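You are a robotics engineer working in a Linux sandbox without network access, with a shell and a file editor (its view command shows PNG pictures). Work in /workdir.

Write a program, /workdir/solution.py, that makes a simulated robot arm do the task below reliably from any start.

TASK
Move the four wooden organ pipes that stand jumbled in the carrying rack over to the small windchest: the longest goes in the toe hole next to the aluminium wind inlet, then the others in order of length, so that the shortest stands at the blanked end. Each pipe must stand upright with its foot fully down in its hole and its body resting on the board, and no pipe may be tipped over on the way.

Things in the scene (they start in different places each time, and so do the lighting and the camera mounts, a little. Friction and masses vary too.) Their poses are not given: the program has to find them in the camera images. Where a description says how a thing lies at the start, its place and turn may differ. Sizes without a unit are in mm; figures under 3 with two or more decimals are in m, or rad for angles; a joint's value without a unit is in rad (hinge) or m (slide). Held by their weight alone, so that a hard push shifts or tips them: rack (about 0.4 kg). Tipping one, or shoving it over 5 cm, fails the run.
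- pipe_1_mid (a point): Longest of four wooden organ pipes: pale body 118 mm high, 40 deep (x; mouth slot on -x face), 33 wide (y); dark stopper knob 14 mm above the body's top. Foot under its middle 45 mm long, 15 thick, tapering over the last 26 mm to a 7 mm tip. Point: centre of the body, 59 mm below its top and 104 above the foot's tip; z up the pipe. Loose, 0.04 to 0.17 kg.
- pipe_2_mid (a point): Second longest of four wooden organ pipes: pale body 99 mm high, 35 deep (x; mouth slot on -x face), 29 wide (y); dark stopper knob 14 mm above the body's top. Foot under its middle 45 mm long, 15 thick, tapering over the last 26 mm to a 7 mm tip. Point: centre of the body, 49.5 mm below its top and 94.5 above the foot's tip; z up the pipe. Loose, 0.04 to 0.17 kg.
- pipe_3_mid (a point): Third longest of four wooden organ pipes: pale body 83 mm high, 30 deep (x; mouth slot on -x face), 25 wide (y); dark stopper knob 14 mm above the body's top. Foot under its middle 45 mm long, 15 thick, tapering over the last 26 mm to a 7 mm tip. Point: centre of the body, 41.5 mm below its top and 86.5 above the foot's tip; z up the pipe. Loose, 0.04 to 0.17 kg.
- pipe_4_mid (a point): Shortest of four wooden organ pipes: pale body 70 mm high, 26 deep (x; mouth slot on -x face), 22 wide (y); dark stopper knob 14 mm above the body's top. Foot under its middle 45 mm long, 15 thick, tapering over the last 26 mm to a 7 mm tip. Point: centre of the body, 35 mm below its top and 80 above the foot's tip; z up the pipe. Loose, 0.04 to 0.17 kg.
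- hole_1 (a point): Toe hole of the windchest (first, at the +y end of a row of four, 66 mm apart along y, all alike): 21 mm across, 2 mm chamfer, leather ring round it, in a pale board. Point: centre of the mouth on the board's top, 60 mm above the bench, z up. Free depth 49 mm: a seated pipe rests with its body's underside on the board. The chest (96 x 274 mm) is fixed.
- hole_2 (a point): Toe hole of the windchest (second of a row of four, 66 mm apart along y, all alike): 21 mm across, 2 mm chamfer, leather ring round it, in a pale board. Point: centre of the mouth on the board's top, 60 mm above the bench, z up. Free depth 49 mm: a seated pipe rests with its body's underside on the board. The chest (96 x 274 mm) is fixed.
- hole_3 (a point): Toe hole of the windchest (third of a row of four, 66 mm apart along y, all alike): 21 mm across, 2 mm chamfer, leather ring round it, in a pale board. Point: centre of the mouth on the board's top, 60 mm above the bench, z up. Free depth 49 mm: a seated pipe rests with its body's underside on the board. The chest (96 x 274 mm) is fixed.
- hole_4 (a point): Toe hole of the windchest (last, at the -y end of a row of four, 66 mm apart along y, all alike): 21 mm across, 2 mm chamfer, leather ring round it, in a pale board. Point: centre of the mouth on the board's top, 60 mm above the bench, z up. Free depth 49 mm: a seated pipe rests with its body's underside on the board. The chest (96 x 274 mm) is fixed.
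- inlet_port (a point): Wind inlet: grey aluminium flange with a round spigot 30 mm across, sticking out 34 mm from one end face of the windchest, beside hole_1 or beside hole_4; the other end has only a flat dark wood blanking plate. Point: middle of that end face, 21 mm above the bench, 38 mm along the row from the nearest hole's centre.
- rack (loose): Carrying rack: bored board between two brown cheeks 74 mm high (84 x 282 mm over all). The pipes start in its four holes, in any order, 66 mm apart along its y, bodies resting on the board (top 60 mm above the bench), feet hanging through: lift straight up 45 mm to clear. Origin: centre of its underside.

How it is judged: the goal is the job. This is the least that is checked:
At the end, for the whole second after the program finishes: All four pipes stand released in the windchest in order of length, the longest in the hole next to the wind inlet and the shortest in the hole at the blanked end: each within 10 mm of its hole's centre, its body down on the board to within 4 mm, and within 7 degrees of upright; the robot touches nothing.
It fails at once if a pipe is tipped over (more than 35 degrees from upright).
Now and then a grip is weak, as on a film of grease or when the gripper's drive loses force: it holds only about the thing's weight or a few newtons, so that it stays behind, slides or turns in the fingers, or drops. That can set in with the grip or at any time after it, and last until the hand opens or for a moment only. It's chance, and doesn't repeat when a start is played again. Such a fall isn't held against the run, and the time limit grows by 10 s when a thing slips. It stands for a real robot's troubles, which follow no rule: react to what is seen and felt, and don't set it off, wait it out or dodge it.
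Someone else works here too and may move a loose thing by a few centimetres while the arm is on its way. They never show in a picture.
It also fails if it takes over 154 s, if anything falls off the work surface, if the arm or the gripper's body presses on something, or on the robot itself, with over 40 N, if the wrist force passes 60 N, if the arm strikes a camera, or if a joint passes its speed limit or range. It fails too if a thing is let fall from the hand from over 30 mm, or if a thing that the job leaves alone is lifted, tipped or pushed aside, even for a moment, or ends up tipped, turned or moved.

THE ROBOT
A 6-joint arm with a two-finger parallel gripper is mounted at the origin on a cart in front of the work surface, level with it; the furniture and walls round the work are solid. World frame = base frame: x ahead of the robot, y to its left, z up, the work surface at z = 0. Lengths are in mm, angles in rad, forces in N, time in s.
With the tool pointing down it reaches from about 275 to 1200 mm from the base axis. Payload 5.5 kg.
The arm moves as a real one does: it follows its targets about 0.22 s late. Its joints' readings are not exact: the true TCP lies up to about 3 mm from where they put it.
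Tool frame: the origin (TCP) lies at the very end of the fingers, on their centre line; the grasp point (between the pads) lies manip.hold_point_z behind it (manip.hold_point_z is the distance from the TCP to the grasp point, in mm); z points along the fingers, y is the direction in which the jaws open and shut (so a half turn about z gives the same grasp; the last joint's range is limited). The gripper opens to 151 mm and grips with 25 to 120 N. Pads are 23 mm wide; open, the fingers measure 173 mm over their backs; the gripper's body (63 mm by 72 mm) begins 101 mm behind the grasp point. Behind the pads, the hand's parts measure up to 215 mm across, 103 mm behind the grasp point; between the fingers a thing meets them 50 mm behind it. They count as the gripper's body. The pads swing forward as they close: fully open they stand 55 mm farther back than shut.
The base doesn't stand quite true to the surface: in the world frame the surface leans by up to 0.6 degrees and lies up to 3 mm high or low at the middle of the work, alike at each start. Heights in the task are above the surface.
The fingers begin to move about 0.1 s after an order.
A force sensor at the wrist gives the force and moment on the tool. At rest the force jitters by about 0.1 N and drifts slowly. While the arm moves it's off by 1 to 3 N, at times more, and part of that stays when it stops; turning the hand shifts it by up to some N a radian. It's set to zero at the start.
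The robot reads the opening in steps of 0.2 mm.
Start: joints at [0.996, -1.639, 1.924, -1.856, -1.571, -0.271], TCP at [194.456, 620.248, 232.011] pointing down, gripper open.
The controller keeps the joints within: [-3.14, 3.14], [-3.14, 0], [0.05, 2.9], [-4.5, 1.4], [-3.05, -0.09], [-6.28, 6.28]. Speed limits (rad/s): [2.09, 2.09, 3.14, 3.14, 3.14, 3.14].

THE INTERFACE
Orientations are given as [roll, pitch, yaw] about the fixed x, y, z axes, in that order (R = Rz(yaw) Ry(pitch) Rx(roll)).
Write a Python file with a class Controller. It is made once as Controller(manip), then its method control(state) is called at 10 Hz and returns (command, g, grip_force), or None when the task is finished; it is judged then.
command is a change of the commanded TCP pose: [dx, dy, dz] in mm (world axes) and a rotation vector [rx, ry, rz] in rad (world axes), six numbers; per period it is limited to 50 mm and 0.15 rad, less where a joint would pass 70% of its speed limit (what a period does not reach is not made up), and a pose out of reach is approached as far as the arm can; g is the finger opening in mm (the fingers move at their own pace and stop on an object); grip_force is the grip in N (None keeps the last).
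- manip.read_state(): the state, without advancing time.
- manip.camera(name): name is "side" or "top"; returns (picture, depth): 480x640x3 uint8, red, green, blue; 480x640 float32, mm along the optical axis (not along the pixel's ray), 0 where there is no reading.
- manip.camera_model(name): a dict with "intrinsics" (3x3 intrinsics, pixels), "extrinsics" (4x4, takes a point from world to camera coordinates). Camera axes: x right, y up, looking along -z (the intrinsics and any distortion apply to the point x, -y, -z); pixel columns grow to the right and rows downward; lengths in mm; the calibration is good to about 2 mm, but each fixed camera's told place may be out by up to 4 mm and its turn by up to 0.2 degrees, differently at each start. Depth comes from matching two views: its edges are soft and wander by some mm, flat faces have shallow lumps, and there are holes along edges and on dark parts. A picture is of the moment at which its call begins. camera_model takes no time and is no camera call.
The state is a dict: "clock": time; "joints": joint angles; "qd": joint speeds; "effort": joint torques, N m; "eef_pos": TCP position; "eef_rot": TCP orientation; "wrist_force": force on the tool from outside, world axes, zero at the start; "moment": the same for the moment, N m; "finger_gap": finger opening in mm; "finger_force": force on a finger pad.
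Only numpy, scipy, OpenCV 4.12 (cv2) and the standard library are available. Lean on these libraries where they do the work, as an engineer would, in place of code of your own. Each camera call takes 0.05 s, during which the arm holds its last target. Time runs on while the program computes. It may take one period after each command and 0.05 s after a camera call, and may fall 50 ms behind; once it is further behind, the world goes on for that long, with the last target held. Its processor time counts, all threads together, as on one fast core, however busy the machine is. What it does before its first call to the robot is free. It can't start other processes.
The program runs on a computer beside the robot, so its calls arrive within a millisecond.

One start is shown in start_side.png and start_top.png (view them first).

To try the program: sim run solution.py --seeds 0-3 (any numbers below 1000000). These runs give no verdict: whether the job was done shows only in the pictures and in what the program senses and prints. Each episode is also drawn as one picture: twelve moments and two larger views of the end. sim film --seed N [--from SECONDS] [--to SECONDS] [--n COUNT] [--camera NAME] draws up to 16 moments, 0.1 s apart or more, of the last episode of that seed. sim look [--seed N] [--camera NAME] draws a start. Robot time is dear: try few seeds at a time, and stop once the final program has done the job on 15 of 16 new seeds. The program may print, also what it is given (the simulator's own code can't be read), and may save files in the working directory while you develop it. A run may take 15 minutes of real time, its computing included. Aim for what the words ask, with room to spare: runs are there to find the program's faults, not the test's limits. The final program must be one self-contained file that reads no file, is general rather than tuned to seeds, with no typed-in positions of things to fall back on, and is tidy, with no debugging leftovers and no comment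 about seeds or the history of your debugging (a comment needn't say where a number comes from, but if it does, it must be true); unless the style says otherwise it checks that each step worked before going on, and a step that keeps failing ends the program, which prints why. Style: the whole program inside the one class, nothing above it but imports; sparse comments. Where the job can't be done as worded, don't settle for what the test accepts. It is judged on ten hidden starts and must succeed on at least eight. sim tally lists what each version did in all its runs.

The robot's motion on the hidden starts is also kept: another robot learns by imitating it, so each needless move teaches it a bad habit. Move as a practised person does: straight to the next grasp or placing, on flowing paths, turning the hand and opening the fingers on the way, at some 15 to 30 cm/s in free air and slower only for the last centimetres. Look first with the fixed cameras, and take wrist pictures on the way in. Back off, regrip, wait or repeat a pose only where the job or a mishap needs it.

View /workdir/start_side.png

View /workdir/start_top.png

```bash
cd /workdir; ls -la; sim --help; sim run --help; sim look --help; sim film --help; nproc; python3 -V
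```

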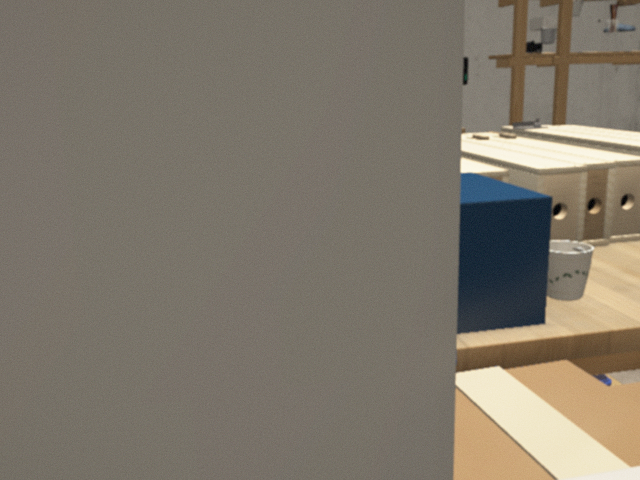

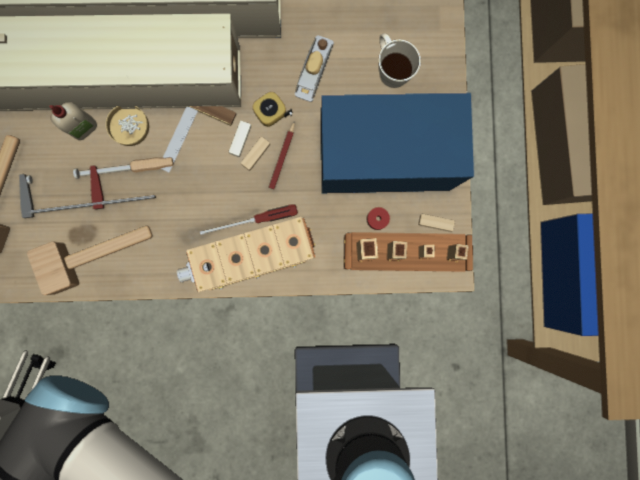

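```text
total 824
drwxr-xr-x  3 agent agent   4096 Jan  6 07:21 .
drwxr-xr-x 23 root  root    4096 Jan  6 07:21 ..
drwxr-xr-x  2 agent agent   4096 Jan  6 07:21 pics
-rw-r--r--  1 agent agent 494190 Jan  1  1970 start_side.png
-rw-r--r--  1 agent agent 332032 Jan  1  1970 start_top.png
usage: sim [-h] {run,look,film,tally} ...

positional arguments:
  {run,look,film,tally}

options:
  -h, --help            show this help message and exit
usage: sim run [-h] [--seeds SEEDS] [--film] program

positional arguments:
  program

options:
  -h, --help     show this help message and exit
  --seeds SEEDS
  --film
usage: sim look [-h] [--seed SEED] [--camera CAMERA]

options:
  -h, --help       show this help message and exit
  --seed SEED
  --camera CAMERA
usage: sim film [-h] [--seed SEED] [--from START] [--to STOP] [--n N]
                [--camera CAMERA]

options:
  -h, --help       show this help message and exit
  --seed SEED
  --from START
  --to STOP
  --n N
  --camera CAMERA
4
Python 3.13.15
```

```bash
cd /workdir; for s in 1 2 3 4 5 6; do sim look --seed $s; done; ls pics
cat > dump.py <<'E'
import numpy as np, pickle, time
class Controller:
    def __init__(s, manip):
        s.m=manip
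        print([a for a in dir(manip) if not a.startswith('_')], manip.hold_point_z)
        st=manip.read_state(); print(st)
        d={}
        for n in ('top','side'):
            d[n]=[manip.camera(n) for _ in range(4)]; d[n+'m']=manip.camera_model(n); print(d[n+'m'])
        pickle.dump(d,open('d_%d.pkl'%int(time.time()*1000),'wb'))
    def control(s,st): return None
E
sim run dump.py --seeds 0-1; ls . pics
```

```text
picture: /workdir/pics/look_1.png
picture: /workdir/pics/look_2.png
picture: /workdir/pics/look_3.png
picture: /workdir/pics/look_4.png
picture: /workdir/pics/look_5.png
picture: /workdir/pics/look_6.png
look_1.png
look_2.png
look_3.png
look_4.png
look_5.png
look_6.png
seed 0: ran (1.7 s)
  peaks (forces smoothed over 0.04 s; joint_speed as a share of its limit): {'wrist_N': 0.04, 'joint_speed': 0.0}
  printed:
    ['Unreachable', 'camera', 'camera_model', 'hold_point_z', 'read_state'] 18.0
    {'clock': 0.0, 'joints': array([ 0.99599289, -1.63870374,  1.92421368, -1.85629733, -1.57080092,
           -0.27101877]), 'qd': array([ 0.00031357, -0.00027342, -0.00134759, -0.00027505, -0.00130071,
            0.00023613]), 'effort': array([ 2.90756276e-02, -4.06108916e+01, -4.71056145e+01, -4.52061642e+00,
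           -3.14848835e-02,  2.88113318e-03]), 'eef_pos': array([194.45630607, 620.23891322, 232.00376312]), 'eef_rot': array([3.14159061e+00, 9.82862080e-06, 1.26701166e+00]), 'wrist_force': array([0., 0., 0.]), 'moment': array([-6.73817462e-05, -9.48082696e-04,  5.73505083e-04]), 'finger_force': 0.0, 'finger_gap': 150.72}
    {'intrinsics': array([[619.05100181,   0.        , 325.85123955],
           [  0.        , 619.05100181, 240.78234316],
           [  0.        ,   0.        ,   1.        ]]), 'extrinsics': array([[ 4.11050603e-03, -9.99960313e-01, -7.90412652e-03,
             1.15127155e+02],
           [ 9.98747605e-01,  3.71113393e-03,  4.98943700e-02,
            -4.98251624e+02],
           [-4.98630566e-02, -8.09931855e-03,  9.98723223e-01,
            -1.38268766e+03],
           [ 0.00000000e+00,  0.00000000e+00,  0.00000000e+00,
             1.00000000e+00]])}
    {'intrinsics': array([[660.51107334,   0.        , 323.21103286],
           [  0.        , 660.51107334, 240.892977  ],
           [  0.        ,   0.        ,   1.        ]]), 'extrinsics': array([[ 9.74647150e-01, -2.22475131e-01, -2.38274972e-02,
            -4.43800071e+02],
           [ 7.38045131e-02,  2.19132784e-01,  9.72899644e-01,
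            -1.50010247e+02],
           [-2.11224590e-01, -9.49992442e-01,  2.29996812e-01,
            -1.14551811e+03],
           [ 0.00000000e+00,  0.00000000e+00,  0.00000000e+00,
             1.00000000e+00]])}
seed 1: ran (1.7 s)
  peaks (forces smoothed over 0.04 s; joint_speed as a share of its limit): {'wrist_N': 0.04, 'joint_speed': 0.0}
  printed:
    ['Unreachable', 'camera', 'camera_model', 'hold_point_z', 'read_state'] 18.0
    {'clock': 0.0, 'joints': array([ 0.99600162, -1.63869575,  1.92420151, -1.85630602, -1.57079846,
           -0.27099569]), 'qd': array([-3.44268825e-04,  1.90306819e-04, -1.20728853e-03,  8.12734763e-05,
            5.29847310e-04,  1.06616680e-03]), 'effort': array([ 3.06237795e-02, -4.06202533e+01, -4.71020811e+01, -4.51955620e+00,
           -2.35958459e-02,  6.67368199e-03]), 'eef_pos': array([194.45588507, 620.25012763, 232.00792446]), 'eef_rot': array([ 3.14158955e+00, -3.21966386e-06,  1.26699731e+00]), 'wrist_force': array([0., 0., 0.]), 'moment': array([0.01098882, 0.00732546, 0.00414071]), 'finger_force': 0.0, 'finger_gap': 150.72}
    {'intrinsics': array([[619.05100181,   0.        , 325.85123955],
           [  0.        , 619.05100181, 240.78234316],
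           [  0.        ,   0.        ,   1.        ]]), 'extrinsics': array([[-1.93872260e-02, -9.99809747e-01, -2.14588779e-03,
             1.05694872e+02],
           [ 9.99496693e-01, -1.94349691e-02,  2.50727296e-02,
            -4.63600500e+02],
           [-2.51096647e-02, -1.65871707e-03,  9.99683327e-01,
            -1.39227634e+03],
           [ 0.00000000e+00,  0.00000000e+00,  0.00000000e+00,
             1.00000000e+00]])}
    {'intrinsics': array([[660.51107334,   0.        , 323.21103286],
           [  0.        , 660.51107334, 240.892977  ],
           [  0.        ,   0.        ,   1.        ]]), 'extrinsics': array([[ 9.77862069e-01, -2.08859958e-01, -1.27785486e-02,
            -4.48964675e+02],
           [ 6.68048808e-02,  2.53735181e-01,  9.64964023e-01,
            -1.30125683e+02],
           [-1.98299978e-01, -9.44455386e-01,  2.62070874e-01,
            -1.15236930e+03],
           [ 0.00000000e+00,  0.00000000e+00,  0.00000000e+00,
             1.00000000e+00]])}
2 run
.:
d_1799220098016.pkl
d_1799220098892.pkl
dump.py
pics
start_side.png
start_top.png

pics:
look_1.png
look_2.png
look_3.png
look_4.png
look_5.png
look_6.png
```

View /workdir/pics/look_1.png

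```bash
cd /workdir; python3 -c "
import cv2,numpy as np,pickle,glob
ims=[cv2.imread(f'pics/look_{i}.png') for i in range(1,7)];print(ims[0].shape)
cv2.imwrite('m.png',np.vstack([np.hstack(ims[:2]),np.hstack(ims[2:4]),np.hstack(ims[4:])]))
"; python3 -c "import matplotlib; print('mpl')"; python3 -c "import scipy; print(scipy.__version__)"
```

View /workdir/m.png

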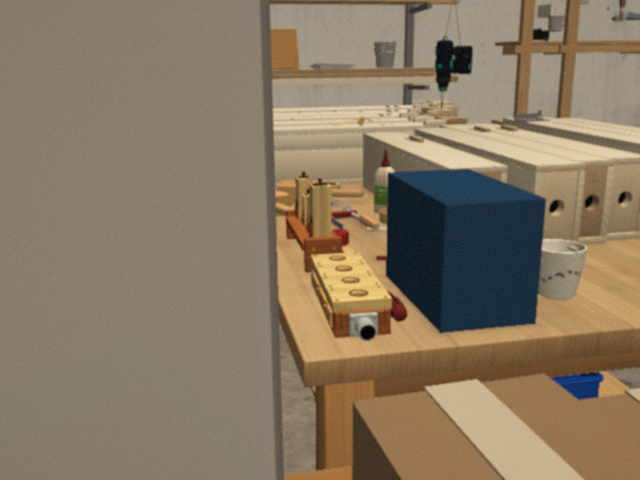

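```text
(480, 640, 3)
1.16.1
Traceback (most recent call last):
  File "<string>", line 1, in <module>
    import matplotlib; print('mpl')
    ^^^^^^^^^^^^^^^^^
ModuleNotFoundError: No module named 'matplotlib'
```

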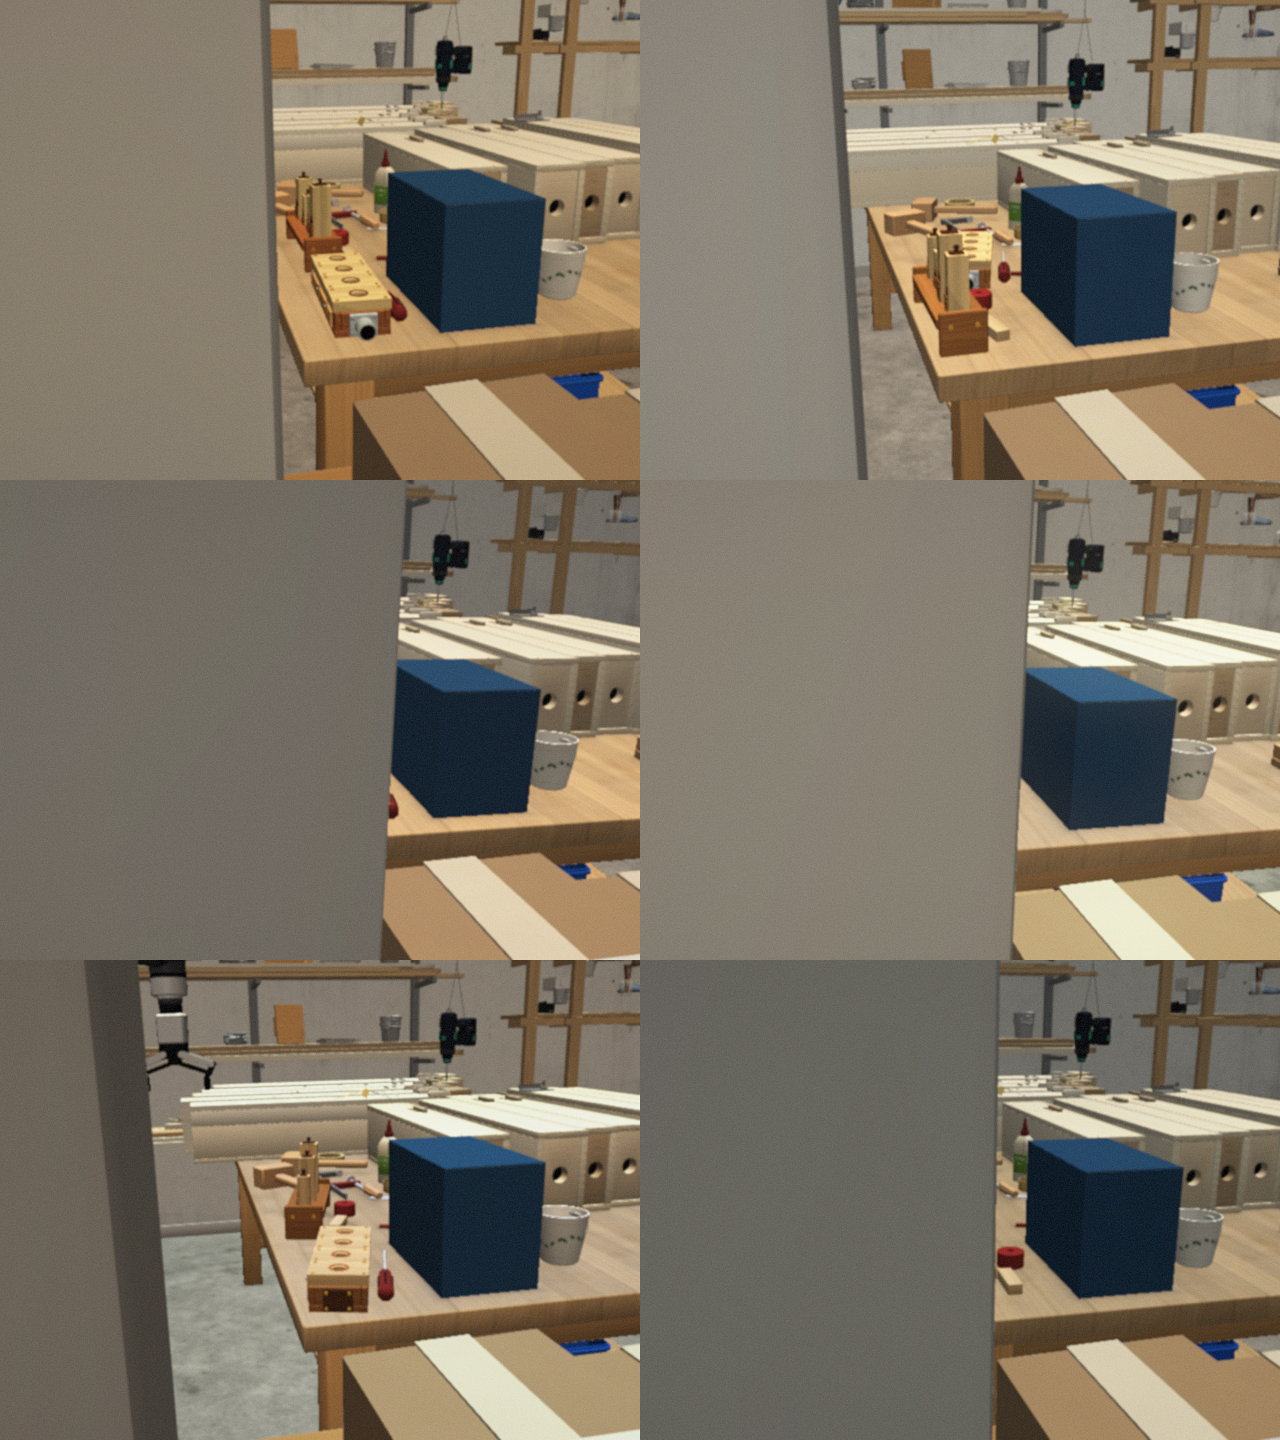

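```bash
cd /workdir; sim run dump.py --seeds 2-11 >/dev/null; mkdir -p data; i=0; for f in $(ls d_*.pkl|sort); do mv $f data/s$i.pkl; i=$((i+1)); done
cat > v.py <<'E'
import cv2,numpy as np,pickle
ims=[]
for i in range(12):
    d=pickle.load(open(f'data/s{i}.pkl','rb'))
    E=d['topm']['extrinsics']; print(i,np.linalg.inv(E)[:3,3].round(), np.linalg.inv(d['sidem']['extrinsics'])[:3,3].round())
    im=d['top'][0][0][...,::-1]
    ims.append(cv2.resize(im[170:330,130:530],None,fx=2,fy=2,interpolation=cv2.INTER_CUBIC))
cv2.imwrite('m.png',np.vstack([np.hstack(ims[k:k+2]) for k in range(0,12,2)]))
E
python3 v.py
```

View /workdir/m.png

```text
0 [ 430.   94. 1404.] [  219. -1149.   422.]
1 [ 428.  106. 1407.] [  202. -1154.   399.]
2 [ 430.   87. 1426.] [  201. -1159.   413.]
3 [ 415.   88. 1430.] [  224. -1155.   417.]
4 [ 432.   94. 1401.] [  209. -1147.   423.]
5 [ 405.   94. 1432.] [  232. -1158.   406.]
6 [ 413.   75. 1428.] [  205. -1162.   423.]
7 [ 405.  101. 1421.] [  230. -1144.   414.]
8 [ 432.  106. 1399.] [  204. -1174.   391.]
9 [ 400.   87. 1429.] [  220. -1174.   407.]
10 [ 419.   91. 1434.] [  216. -1136.   398.]
11 [ 408.   92. 1401.] [  206. -1157.   402.]
```

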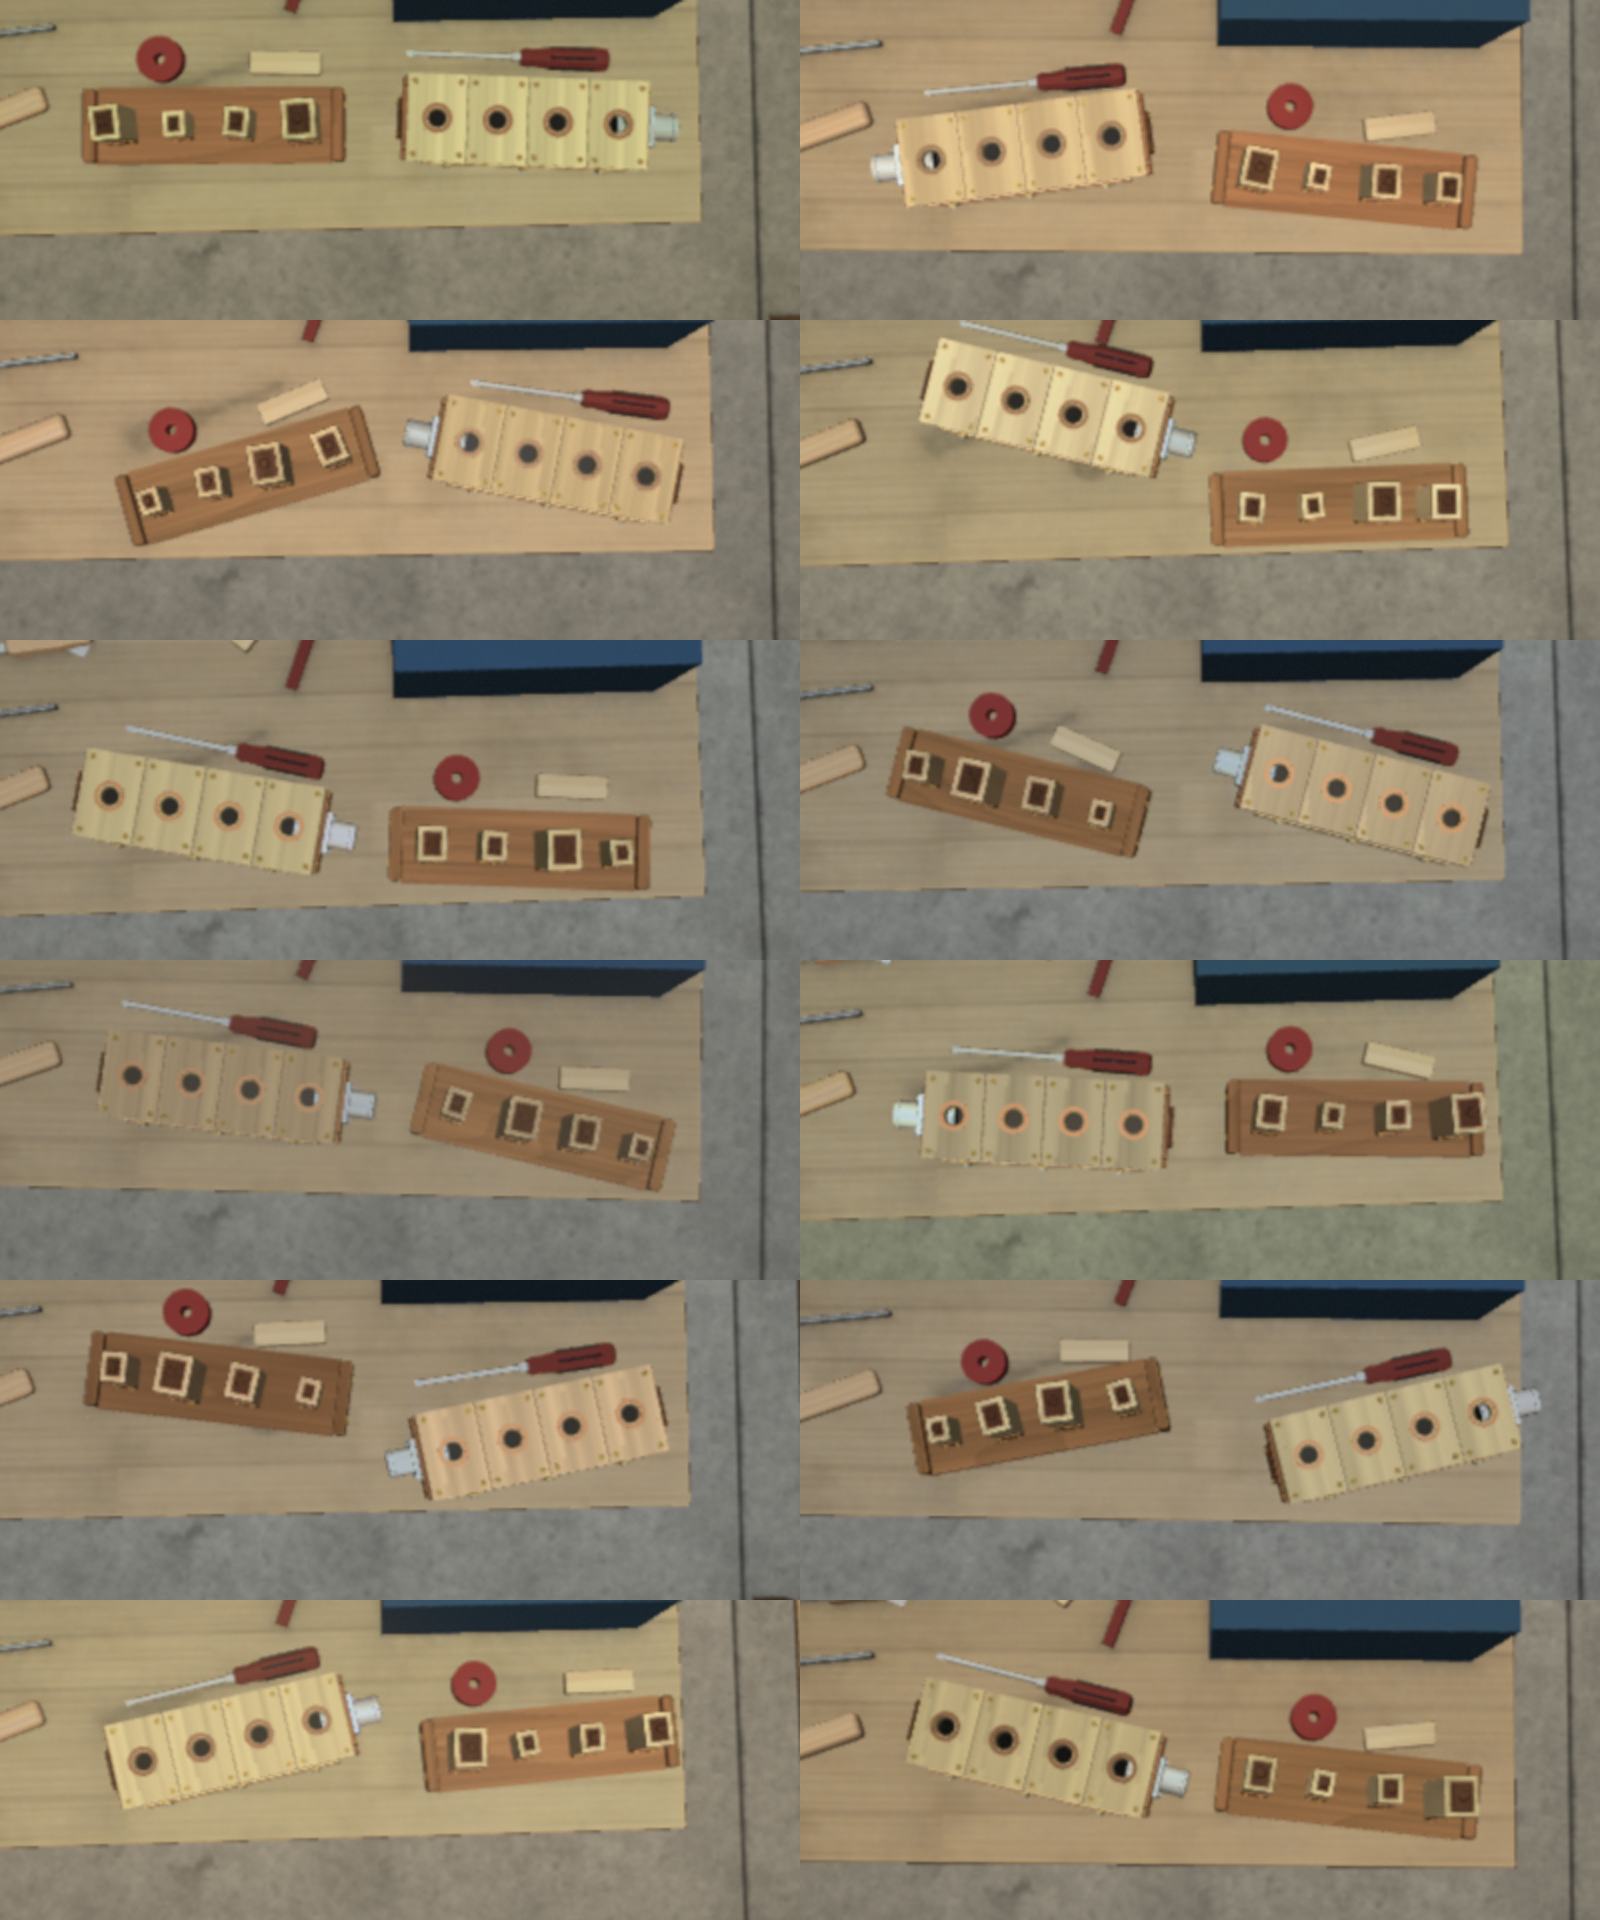

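```bash
cd /workdir; cat > v2.py <<'E'
import cv2,numpy as np,pickle
def cloud(dep,m):
    K=m['intrinsics'];T=np.linalg.inv(m['extrinsics'])
    v,u=np.mgrid[:480,:640]
    P=np.stack([(u-K[0,2])/K[0,0]*dep,-(v-K[1,2])/K[1,1]*dep,-dep],-1)
    return P@T[:3,:3].T+T[:3,3]
ims=[]
for i in (0,6):
    d=pickle.load(open(f'data/s{i}.pkl','rb'))
    im=d['top'][0][0][...,::-1]
    up=lambda a:cv2.resize(a[190:290,160:490],None,fx=5,fy=5,interpolation=cv2.INTER_NEAREST)
    ims.append(up(im))
    z=cloud(d['top'][0][1],d['topm'])[...,2]
    c=cv2.applyColorMap(np.clip((z+10)*255/210,0,255).astype(np.uint8),cv2.COLORMAP_TURBO); c[d['top'][0][1]==0]=0
    ims.append(up(c))
    D=np.array([t[1] for t in d['top']]); print(np.median(D.std(0)[200:260,180:460]), np.median(np.array([t[0] for t in d['top']]).std(0)))
    if i==0:
        np.set_printoptions(linewidth=250)
        print(z[218:242,268:292].round().astype(int)); print(z[222:240,208:226].round().astype(int));print(z[220:240,340:388:2].round().astype(int))
        print(cloud(d['top'][0][1],d['topm'])[185,330:470:10].round())
cv2.imwrite('m.png',np.vstack(ims))
E
python3 v2.py
```

View /workdir/m.png

```text
2.8078485 0.4330127018922193
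[[  64   53   65   67   68   76   82 1404 1404 1404 1404   98   99  100  109 1404 1404 1404 1404 1404   78   75   64   62]
 [  59   63   67   78 1404 1404 1404 1404 1404 1404 1404 1404 1404 1404 1404 1404 1404 1404 1404 1404 1404   79   71   63]
 [  64   67 1404 1404 1404 1404 1404 1404 1404 1404 1404  152  156  161  161  156  157 1404 1404  126 1404 1404   77   65]
 [  62   66 1404 1404 1404 1404  161  163  171  165  170  169  172  171  173  173  165  167  154  147  122 1404 1404   68]
 [  64   67 1404 1404  141  160  172  176  174  175  179  180  176  182  178  179  181  173  164  155 1404 1404 1404   75]
 [  62   76 1404 1404  152  170  173  178  177  183  176  183  181  176  182  178  185  172  173  159  138 1404 1404   76]
 [  66   63 1404 1404  147  169  175  177  181  178  184  181  185  182  184  182  179  177  173  161  148 1404 1404   78]
 [  64   62 1404 1404  139  163  176  179  183  183  186  181  184  186  181  183  178  178  178  167  146 1404  101 1404]
 [  60   67 1404 1404  134  161  177  177  184  180  185  183  187  181  182  184  179  177  179  167  150 1404 1404 1404]
 [  63   67 1404 1404  130  158  171  176  180  184  187  187  187  185  181  182  182  181  174  172  159 1404 1404   93]
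 [  60   65   68 1404 1404  153  172  180  182  185  183  189  186  186  183  185  182  181  177  170  160 1404 1404   93]
 [  59   57   69 1404 1404  148  167  178  181  179  185  190  186  187  183  187  180  180  176  175  162 1404 1404   96]
 [  64   64   66 1404 1404  139  165  174  182  186  184  186  187  190  182  182  176  180  179  174  164 1404 1404   99]
 [  56   60   65 1404 1404 1404  159  173  183  185  180  185  184  185  183  177  180  180  179  169  166  150 1404   94]
 [  55   61   67 1404 1404 1404  161  176  177  178  184  181  187  185  180  181  180  177  182  170  166  146  125   98]
 [  64   59   64 1404 1404 1404  163  174  181  179  180  184  183  181  178  181  177  181  178  170  164  144  121   91]
 [  58   60   72 1404 1404 1404  165  172  174  177  180  176  178  179  178  177  181  177  178  172  164 1404  121   97]
 [  64   68   73 1404 1404 1404  163  171  176  179  178  179  182  180  178  172  176  179  176  172  163  140 1404   96]
 [  64   65   73 1404 1404 1404  158  170  176  178  176  174  174  177  178  177  175  175  172  172  157  141 1404   92]
 [  64   68   70 1404 1404 1404  157  169  168  167  171  171  170  171  171  171  170  166  165  165  155  132 1404   83]
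 [  64   62   76 1404 1404  131 1404  152  158  154  160  162  159  157  158  156  156  157  155  153  143  120 1404   82]
 [  61   60   69   83 1404 1404 1404 1404 1404  135  138  139  132  140  139  134  132  135  135  135  122  105 1404   75]
 [  64   65   67   74   80   91  100  102  106  112  110  112  114  106  114  114  110  110  101  112   97   91   78   68]
 [  65   61   65   67   69   72   83   83   90   90   87   93   91   85   89   89   89   85   84   84   86   82   73   67]]
[[  63   67   68   71   76   79   75   77   68   73   72   69   65   67   68   66   63   61]
 [  56   73   80   87   82   87 1404 1404 1404   85   86   82   80   73   72   68   65   66]
 [  70   78   89   99   96  107  103  104 1404 1404 1404 1404 1404   83   77   72   68   68]
 [  73   84   98  109  118  118  122  118  116  112  123  110  102 1404 1404   78   72   71]
 [  66   82   96  113  124  127  132  127  133  123  127  126  116  102   94   94   78   73]
 [  72   87   96  117  125  133  136  134  132  135  129  128  120  114  109   99   89   75]
 [  67   81   98  117  128  137  137  140  137  133  133  131  130  123  115  107   99   86]
 [  70   83  101  116  127  136  140  143  138  133  134  132  129  120  117  114   97   84]
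 [  70   83 1404  116  131  139  142  139  143  135  138  133  131  127  121  105  102   91]
 [  68   76 1404  116  128  131  142  143  138  140  137  137  132  125  120  110  105   91]
 [  66   82 1404  111  125  131  136  137  138  134  133  131  132  130  121  113  107   93]
 [  67   76 1404  115  125  131  129  133  133  140  136  130  130  122  123  112  107   97]
 [  70   80 1404  104  123  122  129  128  132  132  131  134  127  121  120  118  103   97]
 [  66   76 1404 1404  110  118  128  121  120  127  126  129  126  124  123  114  108   98]
 [  69   70   77 1404 1404  104  109  115  114  117  123  119  122  114  111  110  102   94]
 [  63   68   75 1404 1404 1404   99  102  105  101  108  109  109  107  101   98   93   88]
 [  66   67   71   74   77   84   87   84   97 1404   95   92   98   92   92   89   86   82]
 [  66   67   68   69   71   73   76   79   81   81   85   81   80   81   81   82   74   75]]
[[  60   64   57   60   64   58   60   58   59   55   57   57   59   56   62   55   62   58   61   61   66   53   54   63]
 [  59   58   62   59   63   62   57   58   62   60   59   55   55   54   61   58   56   56   53   54   56   64   60   57]
 [  57   54   61   62   63   54   60   62   59   55   53   59   58   52   59   55   59   61   54   49   54   57   56   57]
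 [  63   58   60   56   59   54   61   61   60   61   60   55   53   60   59   61   59   56   52   52   50   51   55   56]
 [  56   59   56   49   51   54   56   57   61   59   56   58   50   59   60   59   59   48   48   33   39   53   56   59]
 [  61   60   50   40   37   47   54   59   57   54   55   58   54   55   60   61   59   47   35   27   31   45   48   61]
 [  59   57   37   30   29 1404   45   59   59   57   56   51   54   60   61   59   55   39   22   18   24   41   51   59]
 [  61   53   33   25   21   31   47   57   63   59   56   53   54   54   55   60   55   41   19   13   17   34   47   61]
 [  62   48   28   22   12   26 1404   54   61   55   60   56   58   56   59   56   58   37   20   13   12   29   50   58]
 [  61   45   24   14   11 1404 1404   55   58   59   58   57   60   54   52   60   59   40   19    7    9   27   52   59]
 [  60   45   26   12   16 1404   38   54   59   62   57   57   57   54   64   53   56   43   29   11   15   33   56   56]
 [  61   47   27   19   16 1404   48   55   58   58   58   59   57   55   58   59   57 1404   27   14   19   35   53   60]
 [  60   48   35   24   26 1404   50   54   58   62   61   57   59   58   53   56   57   49   29   26   22   38   51   51]
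 [  67   61   39   31   33   43   52   55   58   60   58   60   62   59   54   56   49   51   41   26   28   43   55   55]
 [  60   56   50   38   42   51   57   68   60   62   60   59   57   57   56   54   54   53   46   37   36   49   57   59]
 [  60   61   53   49   51   54   57   56   60   57   59   62   58   60   58   56 1404   54   51   40   44 1404   55   57]
 [  64   57   60   54   60   60   61   61   57   63   57   63   59   56   59   52   57   52   51   49   49   60   58   57]
 [  58   60   58   61   56   59   67   63   59   58   57   67   60   57   53   58 1404   53   57   51   55   54   57   51]
 [  60   60   60   62   61   58   58   62   60   60   56   58   63   55   59   52   56   50   51   57   53   62   57   57]
 [  65   61   62   58   62   60   58   66   58   60   60   61   57   53   58   55   53   52   52   53   52   56   56   53]]
[[ 593.   85.   -6.]
 [ 592.   62.   -1.]
 [ 592.   39.   -1.]
 [ 591.   17.   -2.]
 [ 591.   -6.   -4.]
 [ 591.  -29.   -4.]
 [ 590.  -52.   -2.]
 [ 590.  -75.   -2.]
 [ 590.  -98.   -6.]
 [ 589. -120.   -2.]
 [ 589. -143.   -6.]
 [ 588. -167.   -9.]
 [ 587. -188.   -3.]
 [ 587. -211.   -2.]]
2.8455734 0.4330127018922193
```

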